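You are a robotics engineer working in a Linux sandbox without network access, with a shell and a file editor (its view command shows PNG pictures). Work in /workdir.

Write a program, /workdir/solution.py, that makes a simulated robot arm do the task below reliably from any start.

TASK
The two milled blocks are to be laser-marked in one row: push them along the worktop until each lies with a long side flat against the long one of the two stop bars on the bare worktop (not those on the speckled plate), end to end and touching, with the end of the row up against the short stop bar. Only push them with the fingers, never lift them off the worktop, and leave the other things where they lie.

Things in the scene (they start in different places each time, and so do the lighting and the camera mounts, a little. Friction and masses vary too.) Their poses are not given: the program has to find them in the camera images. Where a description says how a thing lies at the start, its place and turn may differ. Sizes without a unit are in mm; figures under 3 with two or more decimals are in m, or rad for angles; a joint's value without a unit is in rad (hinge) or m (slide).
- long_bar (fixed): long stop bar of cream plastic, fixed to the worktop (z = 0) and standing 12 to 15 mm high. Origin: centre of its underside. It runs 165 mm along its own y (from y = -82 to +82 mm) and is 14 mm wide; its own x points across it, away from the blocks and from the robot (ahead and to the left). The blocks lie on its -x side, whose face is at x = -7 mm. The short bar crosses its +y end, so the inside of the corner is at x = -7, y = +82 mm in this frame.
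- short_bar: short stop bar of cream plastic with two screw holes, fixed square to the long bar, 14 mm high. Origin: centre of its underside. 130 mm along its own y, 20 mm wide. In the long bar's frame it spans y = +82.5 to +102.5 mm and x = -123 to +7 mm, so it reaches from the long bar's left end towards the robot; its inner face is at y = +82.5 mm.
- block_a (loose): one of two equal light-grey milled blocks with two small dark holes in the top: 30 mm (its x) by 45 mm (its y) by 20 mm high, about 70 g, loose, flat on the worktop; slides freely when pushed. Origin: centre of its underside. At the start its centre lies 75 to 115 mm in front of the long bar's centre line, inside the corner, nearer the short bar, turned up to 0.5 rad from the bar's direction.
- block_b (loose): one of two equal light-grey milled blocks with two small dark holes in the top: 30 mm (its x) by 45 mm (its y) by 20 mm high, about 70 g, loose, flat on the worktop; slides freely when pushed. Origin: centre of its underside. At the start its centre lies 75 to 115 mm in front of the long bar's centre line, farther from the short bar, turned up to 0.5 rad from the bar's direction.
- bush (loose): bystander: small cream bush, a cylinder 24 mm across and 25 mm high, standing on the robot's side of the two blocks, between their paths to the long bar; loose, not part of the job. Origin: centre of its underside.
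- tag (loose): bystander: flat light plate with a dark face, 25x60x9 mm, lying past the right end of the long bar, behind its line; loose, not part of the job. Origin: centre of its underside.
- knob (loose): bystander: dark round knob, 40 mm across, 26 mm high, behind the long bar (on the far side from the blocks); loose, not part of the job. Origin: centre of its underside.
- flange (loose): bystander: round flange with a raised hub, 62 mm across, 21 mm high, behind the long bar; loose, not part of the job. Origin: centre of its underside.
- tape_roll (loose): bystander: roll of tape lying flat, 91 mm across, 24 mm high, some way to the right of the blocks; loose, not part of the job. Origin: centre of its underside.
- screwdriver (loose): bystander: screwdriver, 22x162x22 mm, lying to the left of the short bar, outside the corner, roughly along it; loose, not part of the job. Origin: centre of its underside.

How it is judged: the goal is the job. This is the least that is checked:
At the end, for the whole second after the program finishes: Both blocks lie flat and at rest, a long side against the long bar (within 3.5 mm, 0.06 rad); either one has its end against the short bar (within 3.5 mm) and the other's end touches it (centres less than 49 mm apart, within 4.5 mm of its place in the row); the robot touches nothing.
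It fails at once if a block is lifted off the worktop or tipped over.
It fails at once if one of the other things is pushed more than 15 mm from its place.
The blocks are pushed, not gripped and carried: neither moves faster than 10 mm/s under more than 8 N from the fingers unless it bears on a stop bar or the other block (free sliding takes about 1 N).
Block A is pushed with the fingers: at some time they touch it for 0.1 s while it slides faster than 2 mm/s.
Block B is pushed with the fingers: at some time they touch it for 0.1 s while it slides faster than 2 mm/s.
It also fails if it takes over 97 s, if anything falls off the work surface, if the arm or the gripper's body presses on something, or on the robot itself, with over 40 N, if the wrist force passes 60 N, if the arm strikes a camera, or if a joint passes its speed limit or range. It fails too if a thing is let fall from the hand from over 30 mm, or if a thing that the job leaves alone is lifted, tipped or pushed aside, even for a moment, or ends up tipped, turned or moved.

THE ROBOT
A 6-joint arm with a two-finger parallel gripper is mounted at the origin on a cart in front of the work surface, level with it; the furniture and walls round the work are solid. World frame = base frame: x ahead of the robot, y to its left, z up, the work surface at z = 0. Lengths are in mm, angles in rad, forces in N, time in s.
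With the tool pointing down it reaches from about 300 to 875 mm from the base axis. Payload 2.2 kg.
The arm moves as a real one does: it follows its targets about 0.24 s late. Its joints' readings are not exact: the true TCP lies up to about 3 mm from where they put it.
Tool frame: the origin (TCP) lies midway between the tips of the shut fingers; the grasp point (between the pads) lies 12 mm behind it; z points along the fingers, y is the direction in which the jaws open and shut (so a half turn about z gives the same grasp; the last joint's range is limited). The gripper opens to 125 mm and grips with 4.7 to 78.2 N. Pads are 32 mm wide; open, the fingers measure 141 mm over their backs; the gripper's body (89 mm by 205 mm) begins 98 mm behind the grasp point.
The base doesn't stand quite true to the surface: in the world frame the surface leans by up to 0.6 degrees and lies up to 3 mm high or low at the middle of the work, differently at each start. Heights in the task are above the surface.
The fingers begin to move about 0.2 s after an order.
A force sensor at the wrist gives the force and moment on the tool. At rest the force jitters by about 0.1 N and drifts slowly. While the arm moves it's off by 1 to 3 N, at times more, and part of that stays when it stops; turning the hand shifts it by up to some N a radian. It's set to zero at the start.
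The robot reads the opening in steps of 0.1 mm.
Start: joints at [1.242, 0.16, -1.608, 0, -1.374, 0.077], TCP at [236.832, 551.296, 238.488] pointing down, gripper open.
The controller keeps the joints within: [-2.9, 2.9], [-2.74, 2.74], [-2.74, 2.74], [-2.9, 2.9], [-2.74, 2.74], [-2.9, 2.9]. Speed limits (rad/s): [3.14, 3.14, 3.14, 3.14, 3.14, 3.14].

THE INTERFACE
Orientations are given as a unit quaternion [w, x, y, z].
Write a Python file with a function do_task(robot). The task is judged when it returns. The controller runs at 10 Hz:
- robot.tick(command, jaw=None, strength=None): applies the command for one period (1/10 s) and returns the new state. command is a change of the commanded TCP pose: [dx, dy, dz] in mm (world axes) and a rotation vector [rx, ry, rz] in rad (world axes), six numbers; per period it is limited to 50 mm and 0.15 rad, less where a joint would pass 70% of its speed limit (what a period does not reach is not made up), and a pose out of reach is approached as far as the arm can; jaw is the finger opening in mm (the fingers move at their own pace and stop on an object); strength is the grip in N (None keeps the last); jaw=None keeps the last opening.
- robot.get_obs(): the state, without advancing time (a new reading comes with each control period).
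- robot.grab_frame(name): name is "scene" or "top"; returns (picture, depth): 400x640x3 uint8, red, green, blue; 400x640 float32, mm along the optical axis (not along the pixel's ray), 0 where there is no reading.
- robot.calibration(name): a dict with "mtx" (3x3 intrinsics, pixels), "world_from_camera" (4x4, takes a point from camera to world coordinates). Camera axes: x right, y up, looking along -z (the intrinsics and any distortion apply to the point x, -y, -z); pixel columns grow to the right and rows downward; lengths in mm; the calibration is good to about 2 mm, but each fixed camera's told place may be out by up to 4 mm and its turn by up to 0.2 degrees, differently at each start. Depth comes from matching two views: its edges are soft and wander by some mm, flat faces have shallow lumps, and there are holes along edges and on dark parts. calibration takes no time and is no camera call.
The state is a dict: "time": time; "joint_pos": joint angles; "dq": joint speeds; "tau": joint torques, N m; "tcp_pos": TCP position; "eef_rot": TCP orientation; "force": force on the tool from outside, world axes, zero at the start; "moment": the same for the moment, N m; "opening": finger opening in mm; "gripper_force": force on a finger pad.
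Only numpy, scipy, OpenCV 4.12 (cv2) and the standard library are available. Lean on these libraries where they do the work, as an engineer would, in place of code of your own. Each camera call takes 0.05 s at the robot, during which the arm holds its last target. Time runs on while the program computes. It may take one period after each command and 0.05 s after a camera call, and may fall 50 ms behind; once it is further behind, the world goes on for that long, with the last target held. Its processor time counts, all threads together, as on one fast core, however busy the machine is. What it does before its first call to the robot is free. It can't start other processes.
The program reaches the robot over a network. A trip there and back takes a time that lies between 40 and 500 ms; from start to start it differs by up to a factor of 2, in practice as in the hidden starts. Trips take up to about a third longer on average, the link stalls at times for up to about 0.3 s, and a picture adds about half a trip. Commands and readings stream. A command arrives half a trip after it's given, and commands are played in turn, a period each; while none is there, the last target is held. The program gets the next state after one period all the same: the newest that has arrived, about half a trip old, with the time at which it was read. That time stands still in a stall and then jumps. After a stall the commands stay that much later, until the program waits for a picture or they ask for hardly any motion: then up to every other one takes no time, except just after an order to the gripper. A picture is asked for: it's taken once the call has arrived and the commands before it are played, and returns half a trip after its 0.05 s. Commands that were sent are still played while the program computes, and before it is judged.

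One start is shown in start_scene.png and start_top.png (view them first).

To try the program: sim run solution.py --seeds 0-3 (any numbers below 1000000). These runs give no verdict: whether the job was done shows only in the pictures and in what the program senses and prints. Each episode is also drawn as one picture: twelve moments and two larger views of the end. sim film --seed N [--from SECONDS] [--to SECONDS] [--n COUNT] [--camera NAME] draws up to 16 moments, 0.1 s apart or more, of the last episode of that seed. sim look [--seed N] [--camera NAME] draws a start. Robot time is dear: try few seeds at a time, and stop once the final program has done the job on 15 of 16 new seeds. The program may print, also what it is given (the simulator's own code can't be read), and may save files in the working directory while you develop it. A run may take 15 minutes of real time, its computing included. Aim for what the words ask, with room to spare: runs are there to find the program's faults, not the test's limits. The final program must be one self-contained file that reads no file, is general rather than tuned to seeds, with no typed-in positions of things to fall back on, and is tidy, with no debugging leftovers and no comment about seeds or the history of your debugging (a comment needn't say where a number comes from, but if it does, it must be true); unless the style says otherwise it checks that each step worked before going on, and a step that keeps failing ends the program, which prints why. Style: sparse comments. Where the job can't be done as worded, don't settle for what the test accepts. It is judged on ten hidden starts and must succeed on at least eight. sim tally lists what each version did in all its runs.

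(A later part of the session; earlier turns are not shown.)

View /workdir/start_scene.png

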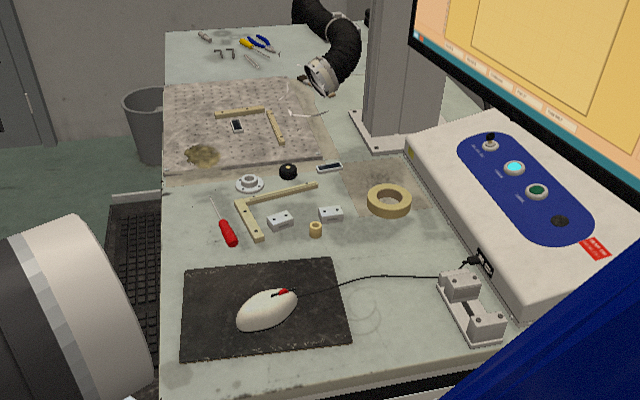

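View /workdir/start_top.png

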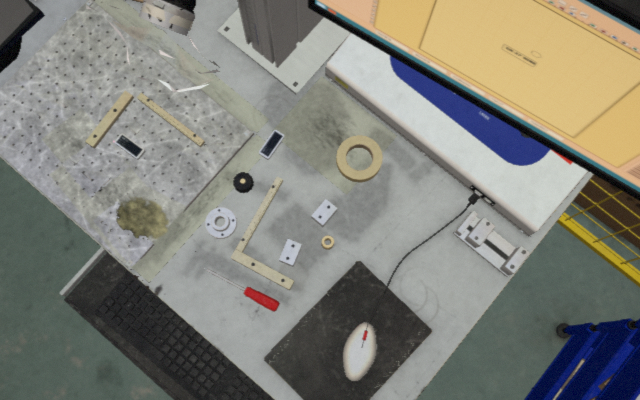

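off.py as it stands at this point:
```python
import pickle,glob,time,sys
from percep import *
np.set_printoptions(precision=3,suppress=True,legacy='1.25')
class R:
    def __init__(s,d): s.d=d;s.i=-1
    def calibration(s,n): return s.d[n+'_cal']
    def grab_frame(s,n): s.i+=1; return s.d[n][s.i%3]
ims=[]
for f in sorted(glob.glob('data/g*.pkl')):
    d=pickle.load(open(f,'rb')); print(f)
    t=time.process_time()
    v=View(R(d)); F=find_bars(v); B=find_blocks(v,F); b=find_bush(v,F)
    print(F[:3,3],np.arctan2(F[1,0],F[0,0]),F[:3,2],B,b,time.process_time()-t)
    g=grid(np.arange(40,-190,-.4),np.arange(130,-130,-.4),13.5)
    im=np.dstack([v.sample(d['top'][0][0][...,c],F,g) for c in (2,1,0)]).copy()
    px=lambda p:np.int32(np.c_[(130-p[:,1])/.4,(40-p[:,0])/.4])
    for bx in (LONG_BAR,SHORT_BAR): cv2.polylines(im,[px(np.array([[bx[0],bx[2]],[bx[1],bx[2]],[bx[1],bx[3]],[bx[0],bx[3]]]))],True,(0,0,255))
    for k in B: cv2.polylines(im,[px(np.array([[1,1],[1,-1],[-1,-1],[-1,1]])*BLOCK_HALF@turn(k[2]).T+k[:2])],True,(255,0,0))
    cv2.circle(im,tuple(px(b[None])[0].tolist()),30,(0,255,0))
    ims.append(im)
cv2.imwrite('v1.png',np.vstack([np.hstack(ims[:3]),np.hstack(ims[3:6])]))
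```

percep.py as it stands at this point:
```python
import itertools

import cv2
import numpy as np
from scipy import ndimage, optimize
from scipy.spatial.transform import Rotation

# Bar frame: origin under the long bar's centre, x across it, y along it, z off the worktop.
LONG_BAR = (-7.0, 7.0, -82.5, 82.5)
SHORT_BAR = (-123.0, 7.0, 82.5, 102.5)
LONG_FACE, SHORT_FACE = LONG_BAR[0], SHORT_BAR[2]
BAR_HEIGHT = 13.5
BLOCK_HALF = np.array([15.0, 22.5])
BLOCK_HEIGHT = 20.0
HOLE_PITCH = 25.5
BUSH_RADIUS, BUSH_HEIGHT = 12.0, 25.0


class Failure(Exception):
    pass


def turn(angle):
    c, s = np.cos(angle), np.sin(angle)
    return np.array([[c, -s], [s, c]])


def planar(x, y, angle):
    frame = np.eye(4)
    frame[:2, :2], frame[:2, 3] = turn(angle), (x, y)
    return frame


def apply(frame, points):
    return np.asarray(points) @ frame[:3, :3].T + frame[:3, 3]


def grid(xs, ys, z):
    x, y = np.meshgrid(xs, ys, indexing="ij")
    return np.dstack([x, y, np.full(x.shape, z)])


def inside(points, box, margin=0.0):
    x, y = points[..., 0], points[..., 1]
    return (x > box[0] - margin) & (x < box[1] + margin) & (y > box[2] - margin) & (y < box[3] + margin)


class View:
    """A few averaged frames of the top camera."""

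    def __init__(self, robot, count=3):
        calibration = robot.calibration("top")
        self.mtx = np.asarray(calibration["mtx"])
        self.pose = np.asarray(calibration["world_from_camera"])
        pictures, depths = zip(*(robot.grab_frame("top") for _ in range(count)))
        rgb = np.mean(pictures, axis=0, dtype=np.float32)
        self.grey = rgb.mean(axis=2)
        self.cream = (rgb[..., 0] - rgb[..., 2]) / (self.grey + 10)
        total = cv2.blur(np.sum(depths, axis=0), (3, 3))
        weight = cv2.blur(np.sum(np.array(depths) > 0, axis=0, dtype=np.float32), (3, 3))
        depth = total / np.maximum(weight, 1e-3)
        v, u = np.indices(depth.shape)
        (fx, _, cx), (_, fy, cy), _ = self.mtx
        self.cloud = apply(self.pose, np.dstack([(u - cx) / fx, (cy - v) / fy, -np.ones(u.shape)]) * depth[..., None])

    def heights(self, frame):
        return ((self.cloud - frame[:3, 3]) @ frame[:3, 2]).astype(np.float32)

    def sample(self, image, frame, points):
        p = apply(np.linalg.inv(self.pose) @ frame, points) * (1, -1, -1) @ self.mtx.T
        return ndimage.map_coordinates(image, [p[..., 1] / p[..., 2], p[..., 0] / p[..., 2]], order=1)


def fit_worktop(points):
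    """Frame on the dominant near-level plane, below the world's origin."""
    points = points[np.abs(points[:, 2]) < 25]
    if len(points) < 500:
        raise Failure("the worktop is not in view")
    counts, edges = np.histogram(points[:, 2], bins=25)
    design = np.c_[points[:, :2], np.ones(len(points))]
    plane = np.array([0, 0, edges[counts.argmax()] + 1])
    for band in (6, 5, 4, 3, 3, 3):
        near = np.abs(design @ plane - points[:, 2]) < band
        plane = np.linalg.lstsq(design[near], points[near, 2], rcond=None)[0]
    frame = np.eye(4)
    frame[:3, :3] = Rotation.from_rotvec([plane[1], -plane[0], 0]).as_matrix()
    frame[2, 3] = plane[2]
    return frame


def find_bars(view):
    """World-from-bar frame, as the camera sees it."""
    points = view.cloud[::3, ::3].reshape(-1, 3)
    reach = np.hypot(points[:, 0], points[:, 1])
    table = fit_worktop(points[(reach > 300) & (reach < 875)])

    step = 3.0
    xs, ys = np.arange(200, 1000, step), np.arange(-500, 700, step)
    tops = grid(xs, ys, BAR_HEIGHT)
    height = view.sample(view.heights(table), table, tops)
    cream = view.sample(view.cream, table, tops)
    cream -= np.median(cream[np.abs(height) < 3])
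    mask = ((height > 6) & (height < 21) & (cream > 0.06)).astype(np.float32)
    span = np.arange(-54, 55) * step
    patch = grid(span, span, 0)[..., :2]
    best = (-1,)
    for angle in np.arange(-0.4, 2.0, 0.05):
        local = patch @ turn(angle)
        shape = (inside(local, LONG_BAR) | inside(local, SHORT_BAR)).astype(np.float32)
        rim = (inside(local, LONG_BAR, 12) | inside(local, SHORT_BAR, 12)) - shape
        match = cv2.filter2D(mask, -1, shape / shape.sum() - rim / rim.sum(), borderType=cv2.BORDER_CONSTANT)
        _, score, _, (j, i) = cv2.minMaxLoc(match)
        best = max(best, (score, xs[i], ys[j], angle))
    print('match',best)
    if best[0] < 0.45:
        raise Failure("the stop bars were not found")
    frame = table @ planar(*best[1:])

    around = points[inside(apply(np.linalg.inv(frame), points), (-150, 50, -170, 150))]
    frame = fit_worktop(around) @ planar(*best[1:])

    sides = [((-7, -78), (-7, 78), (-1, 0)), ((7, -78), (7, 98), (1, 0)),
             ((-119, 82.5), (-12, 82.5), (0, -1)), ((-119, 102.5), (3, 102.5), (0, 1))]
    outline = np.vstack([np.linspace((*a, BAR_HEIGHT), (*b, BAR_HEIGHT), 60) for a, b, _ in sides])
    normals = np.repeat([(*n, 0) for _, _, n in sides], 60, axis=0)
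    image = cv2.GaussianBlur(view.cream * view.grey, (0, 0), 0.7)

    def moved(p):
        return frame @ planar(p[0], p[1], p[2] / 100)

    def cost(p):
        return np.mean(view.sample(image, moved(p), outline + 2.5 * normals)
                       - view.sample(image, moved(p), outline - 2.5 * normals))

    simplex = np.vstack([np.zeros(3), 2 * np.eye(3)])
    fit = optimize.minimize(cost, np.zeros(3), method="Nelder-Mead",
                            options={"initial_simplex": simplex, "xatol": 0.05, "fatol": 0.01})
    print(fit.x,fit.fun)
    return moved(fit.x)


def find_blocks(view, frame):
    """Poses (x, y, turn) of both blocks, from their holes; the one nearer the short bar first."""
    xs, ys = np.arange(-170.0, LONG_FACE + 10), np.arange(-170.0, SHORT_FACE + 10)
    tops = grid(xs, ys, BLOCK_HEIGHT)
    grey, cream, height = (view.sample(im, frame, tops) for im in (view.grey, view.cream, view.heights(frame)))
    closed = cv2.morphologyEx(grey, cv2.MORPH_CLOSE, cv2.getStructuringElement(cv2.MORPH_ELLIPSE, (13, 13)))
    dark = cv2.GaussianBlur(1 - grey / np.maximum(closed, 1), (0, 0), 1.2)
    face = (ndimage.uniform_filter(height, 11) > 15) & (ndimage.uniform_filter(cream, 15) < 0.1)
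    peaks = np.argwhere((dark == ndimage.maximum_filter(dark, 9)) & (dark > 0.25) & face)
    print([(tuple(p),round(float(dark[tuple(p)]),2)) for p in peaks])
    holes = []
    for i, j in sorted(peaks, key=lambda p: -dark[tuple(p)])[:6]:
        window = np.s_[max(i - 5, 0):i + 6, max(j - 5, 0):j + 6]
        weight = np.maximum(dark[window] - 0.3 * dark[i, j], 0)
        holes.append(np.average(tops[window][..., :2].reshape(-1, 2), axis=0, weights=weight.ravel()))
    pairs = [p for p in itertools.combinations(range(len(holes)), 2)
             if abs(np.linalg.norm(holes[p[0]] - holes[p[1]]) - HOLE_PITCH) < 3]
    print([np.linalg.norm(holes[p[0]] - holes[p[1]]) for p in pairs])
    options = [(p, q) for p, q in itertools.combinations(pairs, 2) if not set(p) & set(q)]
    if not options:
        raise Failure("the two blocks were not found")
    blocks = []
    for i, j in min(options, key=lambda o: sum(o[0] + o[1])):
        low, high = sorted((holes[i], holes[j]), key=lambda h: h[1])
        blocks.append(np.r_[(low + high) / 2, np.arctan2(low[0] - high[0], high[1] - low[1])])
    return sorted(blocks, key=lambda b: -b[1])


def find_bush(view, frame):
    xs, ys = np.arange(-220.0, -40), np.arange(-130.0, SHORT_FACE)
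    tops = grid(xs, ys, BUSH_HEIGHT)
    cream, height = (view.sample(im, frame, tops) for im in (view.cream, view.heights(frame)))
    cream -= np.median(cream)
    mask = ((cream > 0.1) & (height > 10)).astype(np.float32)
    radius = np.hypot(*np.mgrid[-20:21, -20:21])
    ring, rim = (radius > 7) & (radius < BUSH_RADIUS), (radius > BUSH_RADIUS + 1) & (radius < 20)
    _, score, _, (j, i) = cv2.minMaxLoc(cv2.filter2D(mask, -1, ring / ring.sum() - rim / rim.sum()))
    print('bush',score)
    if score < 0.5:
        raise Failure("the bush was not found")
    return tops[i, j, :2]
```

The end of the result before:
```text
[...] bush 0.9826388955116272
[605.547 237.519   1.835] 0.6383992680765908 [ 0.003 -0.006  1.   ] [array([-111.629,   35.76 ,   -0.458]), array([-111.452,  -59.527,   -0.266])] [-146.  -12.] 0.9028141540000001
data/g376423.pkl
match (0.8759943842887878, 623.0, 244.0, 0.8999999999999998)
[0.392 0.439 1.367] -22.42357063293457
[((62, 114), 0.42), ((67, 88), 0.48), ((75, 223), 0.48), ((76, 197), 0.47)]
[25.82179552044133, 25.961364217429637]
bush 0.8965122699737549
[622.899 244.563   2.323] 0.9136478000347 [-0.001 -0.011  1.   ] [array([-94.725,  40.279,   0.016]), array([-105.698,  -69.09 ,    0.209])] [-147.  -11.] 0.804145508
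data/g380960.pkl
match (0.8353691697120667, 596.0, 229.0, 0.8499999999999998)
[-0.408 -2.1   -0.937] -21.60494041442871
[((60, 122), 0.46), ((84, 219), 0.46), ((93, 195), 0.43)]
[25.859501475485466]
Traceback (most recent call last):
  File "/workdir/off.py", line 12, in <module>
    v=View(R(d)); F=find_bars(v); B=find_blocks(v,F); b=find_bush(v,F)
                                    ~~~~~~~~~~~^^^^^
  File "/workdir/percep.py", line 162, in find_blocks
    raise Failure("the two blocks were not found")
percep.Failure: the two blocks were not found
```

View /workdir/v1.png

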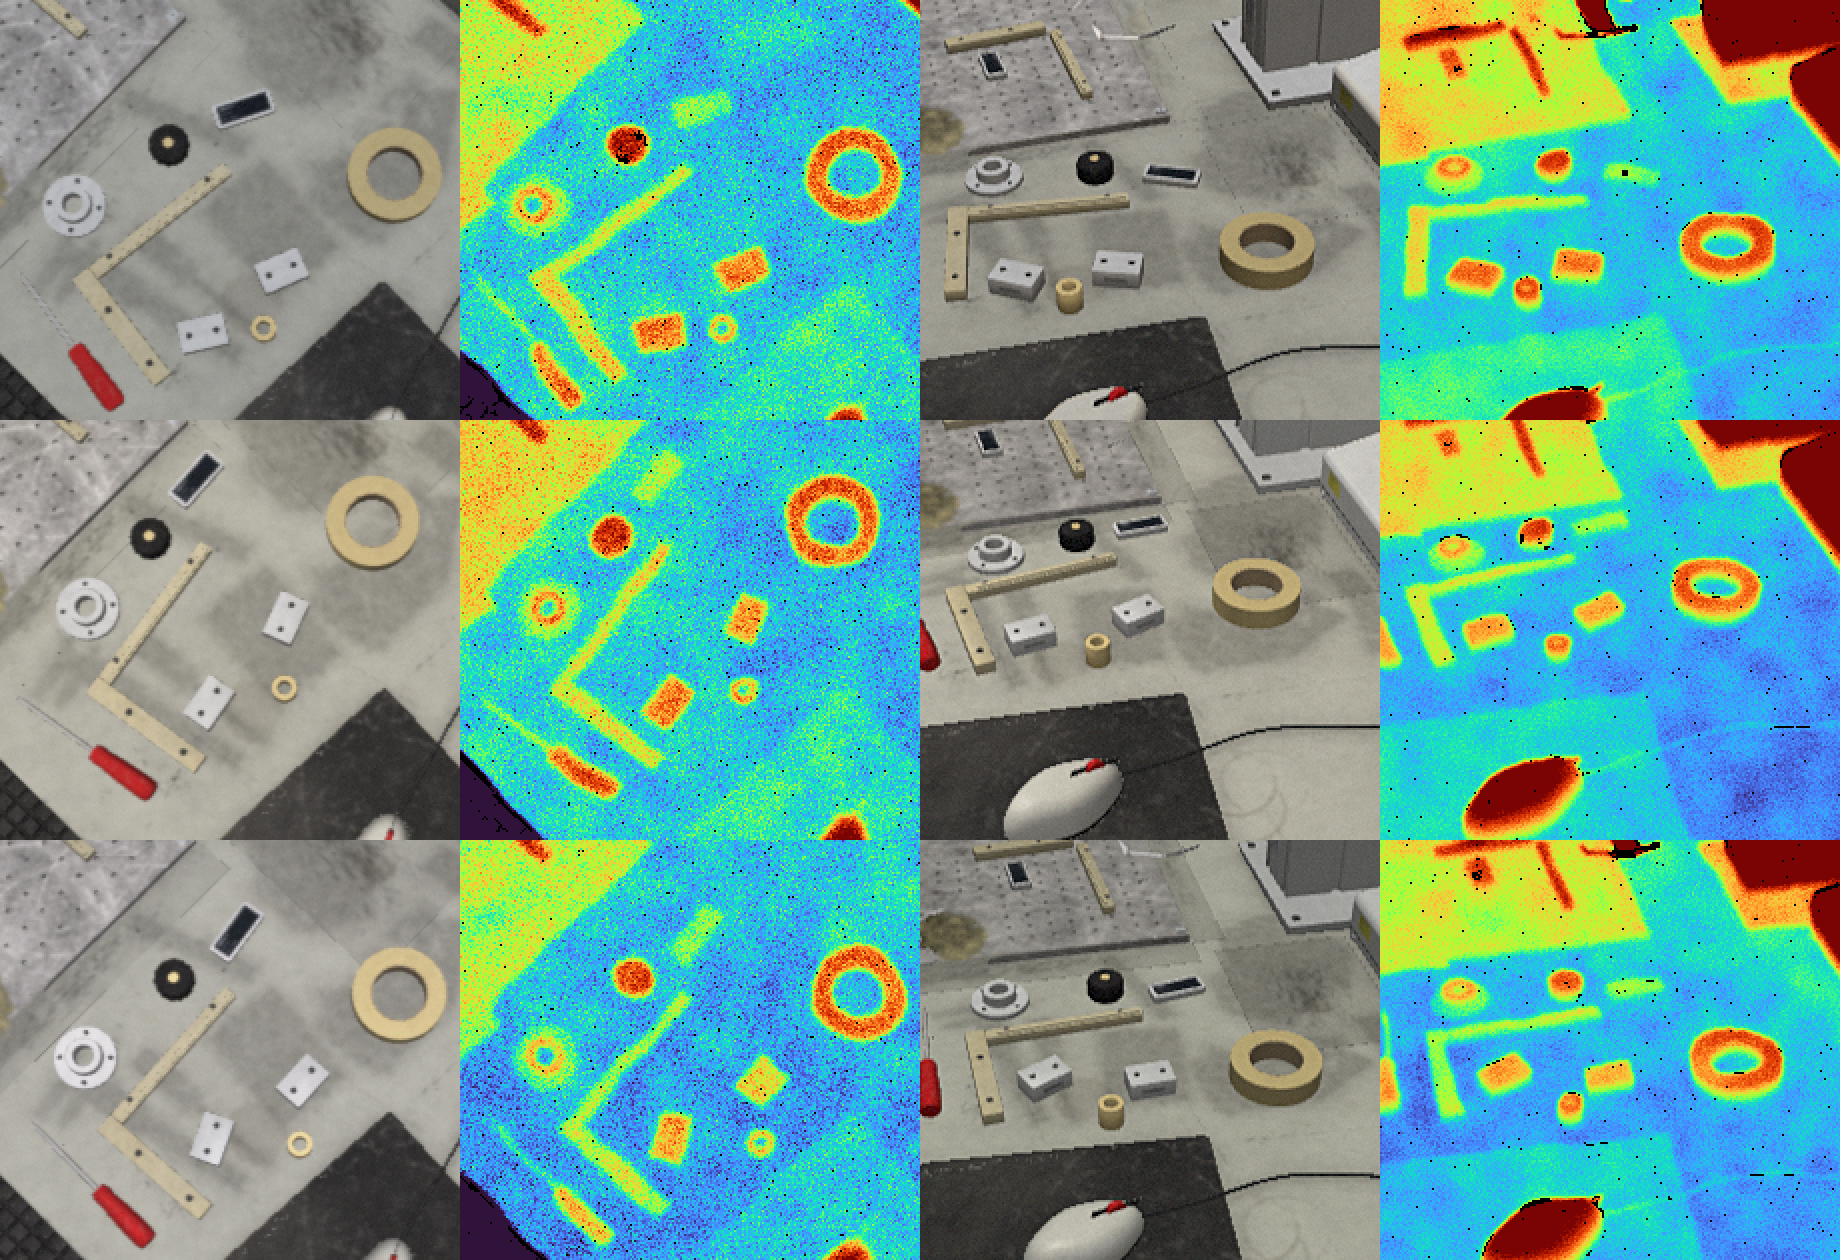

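```bash
cd /workdir; python3 - <<'E'
s=open('percep.py').read()
s=s.replace("    face = (ndimage.uniform_filter(height, 11) > 15) & (ndimage.uniform_filter(cream, 15) < 0.1)\n","    height, cream = ndimage.uniform_filter(height, 11), ndimage.uniform_filter(cream - np.median(cream), 15)\n    face = (height > 9) & (cream < 0.04)\n")
s=s.replace("print([(tuple(p),round(float(dark[tuple(p)]),2)) for p in peaks])","print([(tuple(p),np.array([a[tuple(p)] for a in (dark,height,cream)])) for p in np.argwhere((dark == ndimage.maximum_filter(dark, 9)) & (dark > 0.15)&(height>4))])")
s=s.replace("HOLE_PITCH = 25.5","HOLE_PITCH = 26.0")
open('percep.py','w').write(s)
E
python3 off.py
```

```text
data/g368763.pkl
match (0.8743727207183838, 605.0, 238.0, 0.6499999999999998)
[ 0.144 -0.715 -1.16 ] -19.986541748046875
[((13, 158), array([0.194, 9.792, 0.142], dtype=float32)), ((16, 166), array([0.204, 9.643, 0.122], dtype=float32)), ((30, 156), array([ 0.255, 10.121,  0.192], dtype=float32)), ((32, 0), array([0.424, 7.701, 0.143], dtype=float32)), ((37, 97), array([ 0.202,  8.182, -0.022], dtype=float32)), ((40, 7), array([0.421, 9.377, 0.173], dtype=float32)), ((40, 107), array([ 0.21 , 11.514, -0.028], dtype=float32)), ((43, 212), array([ 0.174,  8.851, -0.031], dtype=float32)), ((44, 122), array([ 0.204, 11.263, -0.026], dtype=float32)), ((47, 220), array([ 0.18 ,  7.116, -0.029], dtype=float32)), ((48, 135), array([ 0.184,  5.556, -0.009], dtype=float32)), ((51, 228), array([ 0.173,  5.494, -0.025], dtype=float32)), ((53, 194), array([ 0.483, 18.679, -0.066], dtype=float32)), ((55, 98), array([ 0.478, 19.99 , -0.067], dtype=float32)), ((59, 13), array([ 0.347, 10.542,  0.162], dtype=float32)), ((62, 123), array([ 0.481, 19.867, -0.067], dtype=float32)), ((64, 217), array([ 0.465, 19.833, -0.066], dtype=float32)), ((67, 262), array([ 0.5  , 14.42 ,  0.134], dtype=float32)), ((68, 13), array([ 0.308, 11.835,  0.153], dtype=float32)), ((132, 262), array([ 0.49 , 13.858,  0.139], dtype=float32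)), ((160, 202), array([0.194, 5.758, 0.073], dtype=float32)), ((161, 101), array([0.202, 6.462, 0.08 ], dtype=float32)), ((161, 111), array([0.176, 6.586, 0.083], dtype=float32)), ((161, 123), array([0.2  , 6.535, 0.079], dtype=float32)), ((161, 134), array([0.193, 7.018, 0.076], dtype=float32)), ((161, 146), array([0.208, 6.313, 0.077], dtype=float32)), ((161, 157), array([0.228, 5.242, 0.079], dtype=float32)), ((161, 168), array([0.231, 4.336, 0.084], dtype=float32)), ((161, 179), array([0.2  , 5.312, 0.085], dtype=float32)), ((161, 213), array([0.23 , 5.539, 0.08 ], dtype=float32)), ((161, 224), array([0.222, 4.948, 0.081], dtype=float32)), ((172, 111), array([ 0.417, 11.123,  0.143], dtype=float32)), ((172, 230), array([ 0.404, 10.732,  0.143], dtype=float32))]
[26.090915118911866, 25.543010353906144]
bush 0.9826388955116272
[605.547 237.519   1.835] 0.6383992680765908 [ 0.003 -0.006  1.   ] [array([-111.629,   35.76 ,   -0.458]), array([-111.452,  -59.527,   -0.266])] [-146.  -12.] 0.8576923999999997
data/g376423.pkl
match (0.8759943842887878, 623.0, 244.0, 0.8999999999999998)
[0.392 0.439 1.367] -22.42357063293457
[((16, 167), array([ 0.255, 11.254,  0.115], dtype=float32)), ((23, 12), array([0.444, 8.825, 0.174], dtype=float32)), ((29, 154), array([ 0.274, 10.781,  0.188], dtype=float32)), ((46, 261), array([0.197, 6.198, 0.078], dtype=float32)), ((49, 123), array([ 0.192,  6.009, -0.028], dtype=float32)), ((58, 21), array([ 0.301, 11.831,  0.169], dtype=float32)), ((58, 208), array([ 0.205,  7.966, -0.022], dtype=float32)), ((58, 227), array([ 0.168,  8.002, -0.027], dtype=float32)), ((59, 194), array([ 0.189,  8.193, -0.018], dtype=float32)), ((62, 114), array([ 0.422, 19.227, -0.069], dtype=float32)), ((66, 262), array([ 0.464, 12.233,  0.132], dtype=float32)), ((67, 88), array([ 0.482, 19.865, -0.066], dtype=float32)), ((68, 127), array([ 0.179,  5.947, -0.03 ], dtype=float32)), ((75, 223), array([ 0.479, 19.522, -0.068], dtype=float32)), ((76, 197), array([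 0.466, 19.994, -0.063], dtype=float32)), ((131, 262), array([ 0.474, 12.66 ,  0.144], dtype=float32)), ((161, 96), array([0.28 , 8.546, 0.069], dtype=float32)), ((161, 106), array([0.292, 9.304, 0.077], dtype=float32)), ((161, 116), array([0.295, 8.777, 0.077], dtype=float32)), ((161, 127), array([0.273, 7.805, 0.073], dtype=float32)), ((161, 137), array([0.275, 7.018, 0.072], dtype=float32)), ((161, 147), array([0.272, 5.967, 0.072], dtype=float32)), ((161, 155), array([0.273, 5.827, 0.073], dtype=float32)), ((161, 167), array([0.276, 6.128, 0.077], dtype=float32)), ((161, 176), array([0.259, 6.614, 0.081], dtype=float32)), ((161, 186), array([0.239, 7.448, 0.076], dtype=float32)), ((161, 195), array([0.202, 8.667, 0.074], dtype=float32)), ((161, 205), array([0.184, 8.911, 0.077], dtype=float32)), ((161, 216), array([0.254, 8.028, 0.077], dtype=float32)), ((161, 224), array([0.269, 7.808, 0.077], dtype=float32)), ((161, 234), array([0.257, 6.148, 0.076], dtype=float32)), ((161, 251), array([0.228, 7.902, 0.114], dtype=float32)), ((172, 111), array([ 0.449, 12.731,  0.139], dtype=float32)), ((172, 230), array([ 0.427, 12.018,  0.133], dtype=float32))]
[25.82179552044133, 25.961364217429637]
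bush 0.8965122699737549
[622.899 244.563   2.323] 0.9136478000347 [-0.001 -0.011  1.   ] [array([-94.725,  40.279,   0.016]), array([-105.698,  -69.09 ,    0.209])] [-147.  -11.] 0.8108493989999999
data/g380960.pkl
match (0.8353691697120667, 596.0, 229.0, 0.8499999999999998)
[-0.408 -2.1   -0.937] -21.60494041442871
[((10, 15), array([ 0.317, 11.961,  0.154], dtype=float32)), ((14, 166), array([0.207, 8.165, 0.1  ], dtype=float32)), ((26, 152), array([ 0.236, 12.074,  0.168], dtype=float32)), ((28, 28), array([0.331, 9.49 , 0.159], dtype=float32)), ((40, 31), array([0.288, 9.346, 0.158], dtype=float32)), ((43, 113), array([ 0.17 ,  7.28 , -0.028], dtype=float32)), ((57, 30), array([0.239, 9.876, 0.141], dtype=float32)), ((60, 95), array([ 0.464, 14.836, -0.065], dtype=float32)), ((60, 122), array([ 0.464, 18.399, -0.06 ], dtype=float32)), ((67, 262), array([ 0.456, 12.062,  0.128], dtype=float32)), ((83, 231), array([ 0.177,  4.841, -0.025], dtype=float32)), ((84, 219), array([ 0.459, 19.349, -0.066], dtype=float32)), ((93, 195), array([ 0.427, 20.36 , -0.067], dtype=float32)), ((132, 262), array([ 0.444, 13.309,  0.138], dtype=float32)), ((161, 159), array([0.188, 5.005, 0.07 ], dtype=float32)), ((161, 222), array([0.189, 5.91 , 0.072], dtype=float32)), ((161, 251), array([0.204, 9.072, 0.112], dtype=float32)), ((162, 105), array([0.191, 5.777, 0.079], dtype=float32)), ((162, 128), array([0.164, 4.639, 0.078], dtype=float32)), ((162, 152), array([0.204, 5.751, 0.077], dtype=float32)), ((172, 111), array([ 0.398, 12.682,  0.138], dtype=float32)), ((172, 230), array([ 0.408, 12.122,  0.136], dtype=float32))]
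[26.029870387364603, 25.859501475485466]
bush 0.994413435459137
[597.252 227.28   -0.199] 0.8406649608990137 [-0.013 -0.006  1.   ] [array([-81.285,  36.558,   0.374]), array([-109.71 ,  -61.47 ,   -0.015])] [-148.  -14.] 0.8053440270000003
data/g392257.pkl
match (0.8740831017494202, 626.0, 193.0, 0.4999999999999998)
[0.102 0.483 0.512] -21.628767013549805
[((5, 89), array([ 0.231,  4.43 , -0.016], dtype=float32)), ((19, 159), array([0.191, 6.809, 0.106], dtype=float32)), ((21, 7), array([ 0.359, 10.888,  0.152], dtype=float32)), ((32, 17), array([ 0.382, 12.046,  0.168], dtype=float32)), ((34, 149), array([ 0.235, 10.991,  0.165], dtype=float32)), ((58, 108), array([ 0.242,  8.153, -0.035], dtype=float32)), ((67, 262), array([ 0.456, 13.202,  0.128], dtype=float32)), ((69, 0), array([ 0.166, 13.665,  0.195], dtype=float32)), ((72, 98), array([ 0.473, 20.149, -0.064], dtype=float32)), ((76, 196), array([ 0.157,  7.523, -0.027], dtype=float32)), ((84, 121), array([ 0.466, 18.63 , -0.066], dtype=float32)), ((86, 226), array([ 0.439, 19.449, -0.066], dtype=float32)), ((92, 201), array([ 0.465, 18.438, -0.067], dtype=float32)), ((132, 262), array([ 0.481, 11.131,  0.136], dtype=float32)), ((161, 108), array([0.15 , 7.666, 0.077], dtype=float32)), ((161, 116), array([0.16 , 7.462, 0.076], dtype=float32)), ((161, 142), array([0.172, 6.334, 0.072], dtype=float32)), ((161, 177), array([0.169, 5.2  , 0.079], dtype=float32)), ((161, 183), array([0.16 , 5.283, 0.073], dtype=float32)), ((161, 198), array([0.221, 4.792, 0.073], dtype=float32)), ((161, 220), array([0.186, 5.065, 0.074], dtype=float32)), ((161, 250), array([0.193, 4.983, 0.107], dtype=float32)), ((162, 95), array([0.174, 8.212, 0.07 ], dtype=float32)), ((162, 211), array([0.173, 6.172, 0.081], dtype=float32)), ((172, 111), array([ 0.457, 14.546,  0.134], dtype=float32)), ((172, 230), array([ 0.4  , 12.216,  0.136], dtype=float32))]
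[25.980047256123072, 26.09460798936032]
bush 0.9930555820465088
[625.849 193.455   8.03 ] 0.505098376724913 [-0.004 -0.008  1.   ] [array([-81.399,  43.748,   0.228]), array([-91.986, -60.616,  -0.503])] [-140.  -18.] 0.8059470489999994
data/g403514.pkl
match (0.8412533402442932, 647.0, 184.0, 0.5499999999999997)
[ 1.658 -0.636 -1.344] -19.69254493713379
[((14, 163), array([0.24 , 8.563, 0.113], dtype=float32)), ((17, 3), array([ 0.428, 13.4  ,  0.159], dtype=float32)), ((24, 9), array([ 0.423, 15.996,  0.175], dtype=float32)), ((30, 154), array([ 0.265, 13.237,  0.178], dtype=float32)), ((52, 17), array([ 0.322, 13.316,  0.158], dtype=float32)), ((59, 196), array([ 0.168, 10.148, -0.023], dtype=float32)), ((61, 201), array([ 0.166, 11.458, -0.025], dtype=float32)), ((67, 262), array([ 0.496, 11.957,  0.13 ], dtype=float32)), ((70, 12), array([0.24 , 8.174, 0.147], dtype=float32)), ((74, 105), array([ 0.206, 10.709, -0.032], dtype=float32)), ((74, 113), array([ 0.184,  8.978, -0.032], dtype=float32)), ((75, 128), array([ 0.159,  7.564, -0.018], dtype=float32)), ((76, 193), array([ 0.47 , 20.566, -0.067], dtype=float32)), ((84, 218), array([ 0.462, 21.142, -0.066], dtype=float32)), ((91, 93), array([ 0.471, 19.878, -0.067], dtype=float32)), ((91, 119), array([ 0.47 , 21.676, -0.066], dtype=float32)), ((132, 262), array([ 0.496, 12.221,  0.139], dtype=float32)), ((161, 98), array([0.24 , 6.341, 0.073], dtype=float32)), ((161, 105), array([0.235, 6.17 , 0.077], dtype=float32)), ((161, 112), array([0.221, 5.876, 0.076], dtype=float32)), ((161, 119), array([0.21 , 5.771, 0.076], dtype=float32)), ((161, 127), array([0.214, 6.507, 0.077], dtype=float32)), ((161, 142), array([0.199, 6.665, 0.075], dtype=float32)), ((161, 149), array([0.186, 6.015, 0.075], dtype=float32)), ((161, 156), array([0.192, 4.724, 0.075], dtype=float32)), ((161, 199), array([0.208, 4.182, 0.075], dtype=float32)), ((161, 206), array([0.208, 5.013, 0.075], dtype=float32)), ((161, 214), array([0.215, 6.036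, 0.075], dtype=float32)), ((161, 221), array([0.221, 6.211, 0.078], dtype=float32)), ((161, 229), array([0.242, 6.075, 0.08 ], dtype=float32)), ((161, 235), array([0.227, 5.506, 0.08 ], dtype=float32)), ((161, 242), array([0.196, 5.059, 0.08 ], dtype=float32)), ((161, 249), array([0.21 , 6.805, 0.103], dtype=float32)), ((172, 111), array([ 0.455, 10.647,  0.134], dtype=float32)), ((172, 230), array([ 0.406, 12.247,  0.143], dtype=float32))]
[25.78257887606115, 25.8233723194257]
bush 0.9972066879272461
[648.745 184.326   1.976] 0.5365628487235015 [ 0.002 -0.003  1.   ] [array([-89.707,  35.75 ,  -0.316]), array([-78.787, -64.257,  -0.021])] [-145.  -13.] 0.8356960629999994
data/g405232.pkl
match (0.871245801448822, 647.0, 202.0, 0.9499999999999996)
[-0.137  0.206  2.289] -22.692373275756836
[((0, 0), array([0.259, 6.146, 0.185], dtype=float32)), ((16, 22), array([0.402, 8.597, 0.16 ], dtype=float32)), ((18, 168), array([ 0.342, 12.617,  0.113], dtype=float32)), ((25, 152), array([ 0.336, 14.58 ,  0.164], dtype=float32)), ((36, 31), array([ 0.452, 10.81 ,  0.166], dtype=float32)), ((52, 31), array([0.41, 7.93, 0.16], dtype=float32)), ((55, 230), array([ 0.159,  5.923, -0.017], dtype=float32)), ((62, 28), array([0.376, 7.335, 0.153], dtype=float32)), ((67, 193), array([ 0.499, 18.138, -0.076], dtype=float32)), ((67, 262), array([ 0.445, 10.893,  0.114], dtype=float32)), ((69, 219), array([ 0.47 , 18.314, -0.072], dtype=float32)), ((77, 113), array([ 0.426, 20.317, -0.078], dtype=float32)), ((78, 87), array([ 0.469, 17.567, -0.074], dtype=float32)), ((85, 125), array([ 0.287,  8.829, -0.033], dtype=float32)), ((132, 262), array([ 0.447, 11.866,  0.134], dtype=float32)), ((161, 110), array([0.189, 5.647, 0.072], dtype=float32)), ((161, 118), array([0.168, 5.24 , 0.072], dtype=float32)), ((161, 156), array([0.166, 6.743, 0.069], dtype=float32)), ((161, 176), array([0.182, 5.462, 0.075], dtype=float32)), ((161, 182), array([0.179, 4.625, 0.073], dtype=float32)), ((161, 250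), array([0.198, 6.322, 0.109], dtype=float32)), ((162, 95), array([0.199, 5.468, 0.063], dtype=float32)), ((162, 188), array([0.177, 4.68 , 0.081], dtype=float32)), ((172, 112), array([ 0.442, 11.518,  0.136], dtype=float32)), ((172, 231), array([ 0.416, 11.433,  0.141], dtype=float32))]
[25.921461732253757, 25.910034760569985]
bush 0.8791511654853821
[646.745 202.014  -0.376] 0.9728923852293686 [ 0.006 -0.004  1.   ] [array([-101.866,   36.39 ,   -0.087]), array([-92.055, -69.521,   0.03 ])] [-148.  -12.] 0.8788896629999998
```

```bash
cd /workdir; python3 - <<'E'
import re
s=open('percep.py').read()
s=s.replace("(height > 9) & (cream < 0.04)","(height > 11) & (cream < 0.02)").replace("(dark > 0.25) & face","(dark > 0.3) & face")
s=''.join(l for l in s.splitlines(True) if not l.strip().startswith('print('))
open('percep.py','w').write(s)
E
python3 off.py >/dev/null
cat percep.py > exp.py; cat >> exp.py <<'E'
import pickle
def do_task(robot):
    np.set_printoptions(precision=2,suppress=True,linewidth=200)
    v=View(robot); F=find_bars(v); print(find_blocks(v,F))
    Fi=np.linalg.inv(F); R=F[:3,:3]
    o=robot.get_obs()
    cmd=o['tcp_pos'].copy(); R0=Rotation.from_quat(o['eef_rot'],scalar_first=True)
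    goalR=Rotation.from_matrix(R@np.array([[0,-1,0],[-1,0,0],[0,0,-1.]]))
    rv=(goalR*R0.inv()).as_rotvec(); print(rv)
    def tick(d,r=(0,0,0),pr=True):
        nonlocal cmd,o
        o=robot.tick(np.r_[d,r],jaw=0,strength=40); cmd=cmd+d
        if pr: print('%.2f'%o['time'],apply(Fi,cmd),apply(Fi,o['tcp_pos']),o['force']@R,((Rotation.from_quat(o['eef_rot'],scalar_first=True)*goalR.inv()).as_rotvec()@R*1000).round())
    def go(p,n,rv=np.zeros(3),pr=True):
        d=apply(F,p)-cmd; s=np.diff((1-np.cos(np.linspace(0,np.pi,n+1)))/2)
        for k in s: tick(d*k,rv*k,pr)
    def wait(n):
        for i in range(n): tick(np.zeros(3))
    go([-38,-10,120],30,rv,False); wait(8)
    go([-38,-10,40],10,pr=False); wait(8)
    print(o['joint_pos'],o['opening'])
    pics=[robot.grab_frame('scene'),robot.grab_frame('top')]
    def probe(d,th,mx):
        d=np.array(d,float); f0=o['force'].copy()
        for i in range(mx):
            tick(R@d)
            if -(o['force']-f0)@R@d/np.linalg.norm(d)>th: break
        wait(5); print('--')
    go([-38,-10,14],6);wait(4)
    probe([0,0,-.7],5,40)
    c=apply(Fi,cmd); go(c+[0,0,8],4);wait(6)
    probe([1,0,0],6,40)
    pics+=[robot.grab_frame('scene')]
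    c=apply(Fi,cmd); go(c+[-12,0,0],4);wait(6)
    pickle.dump((pics,F,robot.calibration('scene'),o),open('data/exp.pkl','wb'))
E
sim run exp.py --seeds 1; ls pics
```

View /workdir/v1.png

```text
seed 1: ran (18.05 s, 0.16 s of it while the program computed)
  peaks (forces smoothed over 0.04 s; joint_speed as a share of its limit): {'wrist_N': 16.76, 'joint_speed': 0.16}
  printed:
    [array([-101.87,   36.39,   -0.09]), array([-92.05, -69.52,   0.03])]
    [ 0.   -0.01 -1.76]
    3.66 [-38. -10. 120.] [-31.15  -1.07 130.45] [-0.33  0.01 -0.95] [-16.   2.  27.]
    3.76 [-38. -10. 120.] [-31.7   -5.25 129.75] [ 0.02 -0.08 -0.79] [-16.   2.  14.]
    3.86 [-38. -10. 120.] [-31.89  -7.26 129.51] [-0.11  0.41 -0.73] [-16.   1.   7.]
    3.95 [-38. -10. 120.] [-31.91  -8.13 129.47] [-0.3   0.46 -0.68] [-16.   1.   4.]
    4.06 [-38. -10. 120.] [-31.97  -8.65 129.41] [ 0.02  0.45 -0.35] [-16.   1.   2.]
    4.16 [-38. -10. 120.] [-32.04  -8.92 129.35] [-0.15  0.48 -0.43] [-16.   1.   1.]
    4.26 [-38. -10. 120.] [-32.13  -9.1  129.28] [-0.24  0.4  -0.49] [-16.   1.   1.]
    4.36 [-38. -10. 120.] [-32.19  -9.22 129.23] [-0.07  0.52 -0.46] [-16.   1.   1.]
    5.46 [-38. -10.  40.] [-32.85  -9.54  58.03] [-0.3   0.28 -0.93] [-15.   2.  -0.]
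    5.55 [-38. -10.  40.] [-32.79  -9.56  53.64] [-0.09  0.07 -0.67] [-16.   2.  -0.]
    5.65 [-38. -10.  40.] [-32.54  -9.78  51.44] [-0.22  0.35 -0.87] [-16.   1.  -0.]
    5.75 [-38. -10.  40.] [-32.28  -9.97  50.61] [ 0.01  0.52 -0.41] [-17.   1.  -0.]
    5.86 [-38. -10.  40.] [-32.29  -9.97  50.07] [-0.31  0.32 -0.41] [-17.   1.  -0.]
    5.95 [-38. -10.  40.] [-32.37  -9.91  49.75] [-0.31  0.57 -0.48] [-16.   1.  -0.]
    6.06 [-38. -10.  40.] [-32.45  -9.86  49.51] [-0.38  0.38 -0.35] [-16.   1.  -0.]
    6.16 [-38. -10.  40.] [-32.46  -9.78  49.38] [-0.26  0.25 -0.41] [-16.   1.  -0.]
    [ 0.33  0.45 -1.62 -0.01 -1.07  0.94] 0.393
    6.54 [-38.   -10.    38.26] [-32.28  -9.41  49.2 ] [-0.36  0.6  -0.39] [-16.   1.   0.]
    6.64 [-38.  -10.   33.5] [-32.21  -9.45  49.13] [-0.4   0.55 -0.21] [-16.   1.   0.]
    6.74 [-38. -10.  27.] [-32.02  -9.6   48.29] [-0.47  0.35  0.28] [-17.   1.   0.]
    6.84 [-38.  -10.   20.5] [-31.95  -9.64  45.47] [ 0.    0.61 -0.52] [-17.   0.   0.]
    6.94 [-38.   -10.    15.74] [-32.15  -9.49  40.57] [-0.04  0.61 -0.05] [-16.   1.   0.]
    7.03 [-38. -10.  14.] [-32.42  -9.29  35.17] [-0.13  0.19 -0.48] [-16.   2.   0.]
    7.14 [-38. -10.  14.] [-32.72  -9.17  29.36] [-0.01  0.62 -0.54] [-15.   2.   0.]
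    7.24 [-38. -10.  14.] [-32.74  -9.16  25.91] [-0.44  0.31 -0.97] [-15.   2.   0.]
    7.34 [-38. -10.  14.] [-32.46  -9.34  24.48] [-0.34  0.55 -0.46] [-16.   2.   0.]
    7.43 [-38. -10.  14.] [-32.2   -9.52  24.04] [-0.21  0.32 -0.18] [-16.   1.   0.]
    7.54 [-38.  -10.   13.3] [-32.13  -9.55  23.75] [-0.41  0.49 -0.34] [-16.   1.   0.]
    7.64 [-38.  -10.   12.6] [-32.14  -9.54  23.52] [-0.42  0.45 -0.29] [-16.   1.   0.]
    7.73 [-38.  -10.   11.9] [-32.15  -9.54  23.13] [-0.3   0.41 -0.04] [-16.   1.   0.]
    7.84 [-38.  -10.   11.2] [-32.24  -9.47  22.4 ] [-0.17  0.59 -0.15] [-16.   1.   0.]
    7.94 [-38.  -10.   10.5] [-32.29  -9.44  21.7 ] [-0.28  0.19 -0.12] [-16.   1.   0.]
    8.04 [-38.  -10.    9.8] [-32.3   -9.44  21.04] [-0.36  0.33 -0.28] [-16.   1.   0.]
    8.14 [-38.  -10.    9.1] [-32.3   -9.45  20.36] [-0.16  0.28 -0.1 ] [-16.   1.   0.]
    8.24 [-38.  -10.    8.4] [-32.31  -9.44  19.67] [-0.2   0.46 -0.32] [-16.   1.   0.]
    8.34 [-38.  -10.    7.7] [-32.32  -9.44  18.97] [-0.3   0.14 -0.3 ] [-16.   1.   0.]
    8.44 [-38. -10.   7.] [-32.32  -9.45  18.27] [-0.25  0.47 -0.4 ] [-16.   1.   0.]
    8.54 [-38.  -10.    6.3] [-32.31  -9.45  17.57] [-0.19  0.51 -0.41] [-16.   1.   0.]
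    8.63 [-38.  -10.    5.6] [-32.31  -9.45  16.94] [-0.21  0.54 -0.19] [-16.   1.   0.]
    8.73 [-38.  -10.    4.9] [-32.32  -9.45  16.23] [-0.22  0.27 -0.4 ] [-16.   1.   0.]
    8.83 [-38.  -10.    4.2] [-32.31  -9.45  15.54] [-0.27  0.39 -0.19] [-16.   1.   0.]
    8.94 [-38.  -10.    3.5] [-32.33  -9.45  14.77] [-0.38  0.54 -0.37] [-16.   1.   0.]
    9.03 [-38.  -10.    2.8] [-32.31  -9.46  14.14] [-0.33  0.24 -0.45] [-16.   1.   0.]
    9.13 [-38.  -10.    2.1] [-32.33  -9.46  13.43] [-0.29  0.44 -0.26] [-16.   1.   0.]
    9.23 [-38.  -10.    1.4] [-32.31  -9.46  12.74] [-0.14  0.31 -0.14] [-16.   1.   0.]
    9.34 [-38.  -10.    0.7] [-32.32  -9.46  11.98] [-0.34  0.45 -0.31] [-16.   1.   0.]
    9.43 [-38. -10.   0.] [-32.33  -9.46  11.34] [-0.15  0.38 -0.28] [-16.   1.   0.]
    9.53 [-38.  -10.   -0.7] [-32.22  -9.32  10.63] [-0.22  0.52 -0.33] [-16.   1.   1.]
    9.64 [-38.  -10.   -1.4] [-32.19  -9.32   9.89] [-0.26  0.29 -0.33] [-16.   1.   1.]
    9.73 [-38.  -10.   -2.1] [-32.19  -9.29   9.23] [-0.11  0.31 -0.18] [-16.   1.   1.]
    9.84 [-38.  -10.   -2.8] [-32.2   -9.31   8.48] [-0.28  0.36 -0.08] [-16.   1.   1.]
    9.93 [-38.  -10.   -3.5] [-32.19  -9.29   7.83] [-0.09  0.42 -0.37] [-16.   1.   1.]
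    10.04 [-38.  -10.   -4.2] [-32.2   -9.31   7.07] [-0.26  0.17 -0.25] [-16.   1.   1.]
    10.14 [-38.  -10.   -4.9] [-32.19  -9.3    6.38] [-0.3   0.15 -0.2 ] [-16.   1.   1.]
    10.24 [-38.  -10.   -5.6] [-32.2   -9.31   5.68] [-0.2   0.24 -0.15] [-16.   1.   1.]
    10.33 [-38.  -10.   -6.3] [-32.2   -9.31   5.03] [-0.22  0.17 -0.38] [-16.   1.   1.]
    10.44 [-38. -10.  -7.] [-32.21  -9.31   4.27] [-0.21  0.23 -0.07] [-16.   1.   1.]
    10.53 [-38.  -10.   -7.7] [-32.21  -9.32   3.63] [-0.17  0.18 -0.48] [-16.   1.   1.]
    10.64 [-38.  -10.   -8.4] [-32.21  -9.32   2.87] [-0.24  0.17 -0.42] [-16.   1.   1.]
    10.74 [-38.  -10.   -9.1] [-32.21  -9.31   2.17] [-0.1   0.21 -0.34] [-16.   1.   1.]
    10.84 [-38.  -10.   -9.8] [-32.2   -9.32   1.48] [-0.15  0.38 -0.24] [-16.   1.   1.]
    10.94 [-38.  -10.  -10.5] [-32.22  -9.32   0.77] [-0.    0.3  -0.17] [-16.   1.   0.]
    11.04 [-38.  -10.  -11.2] [-32.26  -9.38   0.08] [-0.31  0.29 -0.29] [-16.   1.   1.]
    11.14 [-38.  -10.  -11.9] [-32.25  -9.4   -0.61] [-0.04  0.24 -0.49] [-16.   1.   1.]
    11.23 [-38.  -10.  -12.6] [-32.26  -9.4   -1.26] [-0.21  0.29 -0.32] [-16.   1.   1.]
    11.34 [-38.  -10.  -13.3] [-32.23  -9.43  -1.64] [-0.54  0.67  1.2 ] [-16.   1.   1.]
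    11.44 [-38. -10. -14.] [-32.23  -9.43  -1.73] [-1.57  1.57  5.44] [-16.   2.   1.]
    11.54 [-38. -10. -14.] [-32.23  -9.44  -1.77] [-2.11  2.72 10.93] [-16.   2.   1.]
    11.64 [-38. -10. -14.] [-32.23  -9.44  -1.79] [-2.61  3.21 13.36] [-16.   2.   1.]
    11.74 [-38. -10. -14.] [-32.23  -9.44  -1.8 ] [-2.88  3.56 15.03] [-16.   2.   1.]
    11.84 [-38. -10. -14.] [-32.22  -9.44  -1.81] [-3.18  3.77 15.77] [-16.   2.   1.]
    11.94 [-38. -10. -14.] [-32.22  -9.44  -1.81] [-3.18  3.9  16.  ] [-16.   2.   1.]
    --
    12.03 [-38.   -10.   -12.83] [-32.22  -9.43  -1.82] [-3.15  3.81 16.14] [-16.   2.   1.]
    12.14 [-38. -10. -10.] [-32.22  -9.44  -1.81] [-3.23  4.   16.08] [-16.   2.   1.]
    12.23 [-38.   -10.    -7.17] [-32.22  -9.44  -1.81] [-3.22  3.96 16.1 ] [-16.   2.   1.]
    12.33 [-38. -10.  -6.] [-32.23  -9.44  -1.77] [-2.66  2.82 10.97] [-16.   2.   1.]
    12.44 [-38. -10.  -6.] [-32.23  -9.43  -1.61] [-0.74  0.41  0.21] [-16.   1.   1.]
    12.54 [-38. -10.  -6.] [-32.41  -9.29  -0.3 ] [-0.44  0.51 -0.18] [-16.   1.   1.]
    12.64 [-38. -10.  -6.] [-32.55  -9.16   1.13] [-0.18  0.41 -0.04] [-16.   2.   1.]
    12.74 [-38. -10.  -6.] [-32.77  -9.01   1.8 ] [-0.4   0.44 -0.07] [-16.   2.   1.]
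    12.84 [-38. -10.  -6.] [-32.83  -8.97   2.19] [-0.07  0.38 -0.35] [-16.   2.   1.]
    12.94 [-38. -10.  -6.] [-32.91  -8.9    2.35] [-0.12  0.35 -0.3 ] [-16.   2.   1.]
    13.04 [-37. -10.  -6.] [-32.91  -8.9    2.49] [-0.26  0.5  -0.32] [-16.   2.   0.]
    13.14 [-36. -10.  -6.] [-32.58  -9.15   2.82] [-0.08  0.47 -0.22] [-16.   2.   1.]
    13.23 [-35. -10.  -6.] [-32.07  -9.51   3.32] [-0.18  0.26 -0.41] [-16.   1.   1.]
    13.34 [-34. -10.  -6.] [-31.11 -10.22   4.19] [-0.07  0.18 -0.25] [-17.   0.  -0.]
    13.44 [-33. -10.  -6.] [-30.28 -10.35   4.09] [-0.53  0.3  -0.4 ] [-17.   0.  -1.]
    13.54 [-32. -10.  -6.] [-29.49  -9.9    3.57] [-0.24  0.4  -0.37] [-17.   1.  -0.]
    13.63 [-31. -10.  -6.] [-28.53  -9.71   3.35] [-0.35  0.24 -0.5 ] [-16.   1.   0.]
    13.73 [-30. -10.  -6.] [-27.44  -9.58   3.27] [-0.17  0.37 -0.45] [-16.   1.   0.]
    13.84 [-29. -10.  -6.] [-26.32  -9.49   3.21] [-0.17  0.24 -0.81] [-16.   1.   0.]
    13.94 [-28. -10.  -6.] [-25.31  -9.46   3.19] [-0.19  0.43 -0.63] [-16.   1.   0.]
    14.04 [-27. -10.  -6.] [-24.31  -9.45   3.17] [-0.29  0.25 -0.26] [-16.   1.   1.]
    14.14 [-26. -10.  -6.] [-23.31  -9.45   3.18] [-0.27  0.42 -0.39] [-16.   1.   1.]
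    14.24 [-25. -10.  -6.] [-22.32  -9.45   3.17] [-0.18  0.37 -0.24] [-16.   1.   0.]
    14.34 [-24. -10.  -6.] [-21.32  -9.45   3.17] [-0.34  0.49 -0.34] [-16.   1.   0.]
    14.44 [-23. -10.  -6.] [-20.33  -9.45   3.17] [-0.32  0.56 -0.76] [-16.   1.   0.]
    14.54 [-22. -10.  -6.] [-19.33  -9.45   3.17] [-0.18  0.46 -0.4 ] [-16.   1.   0.]
    14.64 [-21. -10.  -6.] [-18.33  -9.45   3.16] [-0.15  0.46 -0.29] [-16.   1.   0.]
    14.74 [-20. -10.  -6.] [-17.32  -9.45   3.17] [-0.39  0.31 -0.28] [-16.   1.   0.]
    14.84 [-19. -10.  -6.] [-16.93  -9.42   3.13] [-1.67 -0.08  0.46] [-16.   2.   1.]
    14.94 [-18. -10.  -6.] [-16.87  -9.42   3.12] [-3.96 -0.25  1.57] [-15.   4.   1.]
    15.04 [-17. -10.  -6.] [-16.83  -9.41   3.11] [-6.47 -0.58  3.3 ] [-15.   6.   1.]
    15.14 [-17. -10.  -6.] [-16.81  -9.4    3.11] [-8.31 -0.86  4.43] [-14.   8.   0.]
    15.23 [-17. -10.  -6.] [-16.8   -9.39   3.12] [-9.55 -0.69  5.45] [-14.  10.   1.]
    15.34 [-17. -10.  -6.] [-16.8   -9.39   3.11] [-10.34  -0.84   5.8 ] [-13.  11.   1.]
    15.43 [-17. -10.  -6.] [-16.79  -9.39   3.11] [-10.69  -0.79   6.33] [-13.  11.   1.]
    15.54 [-17. -10.  -6.] [-16.79  -9.39   3.12] [-10.83  -0.79   6.18] [-13.  12.   1.]
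    --
    15.79 [-18.76 -10.    -6.  ] [-16.79  -9.39   3.12] [-10.9   -0.8    6.29] [-13.  12.   1.]
    15.89 [-23. -10.  -6.] [-16.8   -9.38   3.11] [-10.93  -0.69   6.17] [-13.  12.   1.]
    15.99 [-27.24 -10.    -6.  ] [-16.79  -9.38   3.12] [-10.47  -1.14   5.63] [-13.  11.   1.]
    16.08 [-29. -10.  -6.] [-16.82  -9.39   3.15] [-7.1  -2.38  2.23] [-15.   9.   2.]
    16.18 [-29. -10.  -6.] [-16.91  -9.36   3.19] [-1.67 -1.16 -0.55] [-17.   3.   2.]
    16.29 [-29. -10.  -6.] [-18.34  -8.3    3.35] [ 0.1   0.7  -0.26] [-16.   0.   2.]
    16.38 [-29. -10.  -6.] [-20.5   -8.53   3.29] [-0.42  0.15 -0.37] [-16.   0.   1.]
    16.49 [-29. -10.  -6.] [-21.75  -8.75   3.22] [-0.34  0.46 -0.46] [-16.   0.   1.]
    16.59 [-29. -10.  -6.] [-22.37  -8.98   3.21] [-0.21  0.38 -0.42] [-16.   0.   0.]
    16.68 [-29. -10.  -6.] [-22.71  -9.05   3.16] [-0.19  0.36 -0.37] [-15.   1.   0.]
seed 1 drawn, picture: /workdir/pics/film_7_1.png
1 run
film_7_1.png
```

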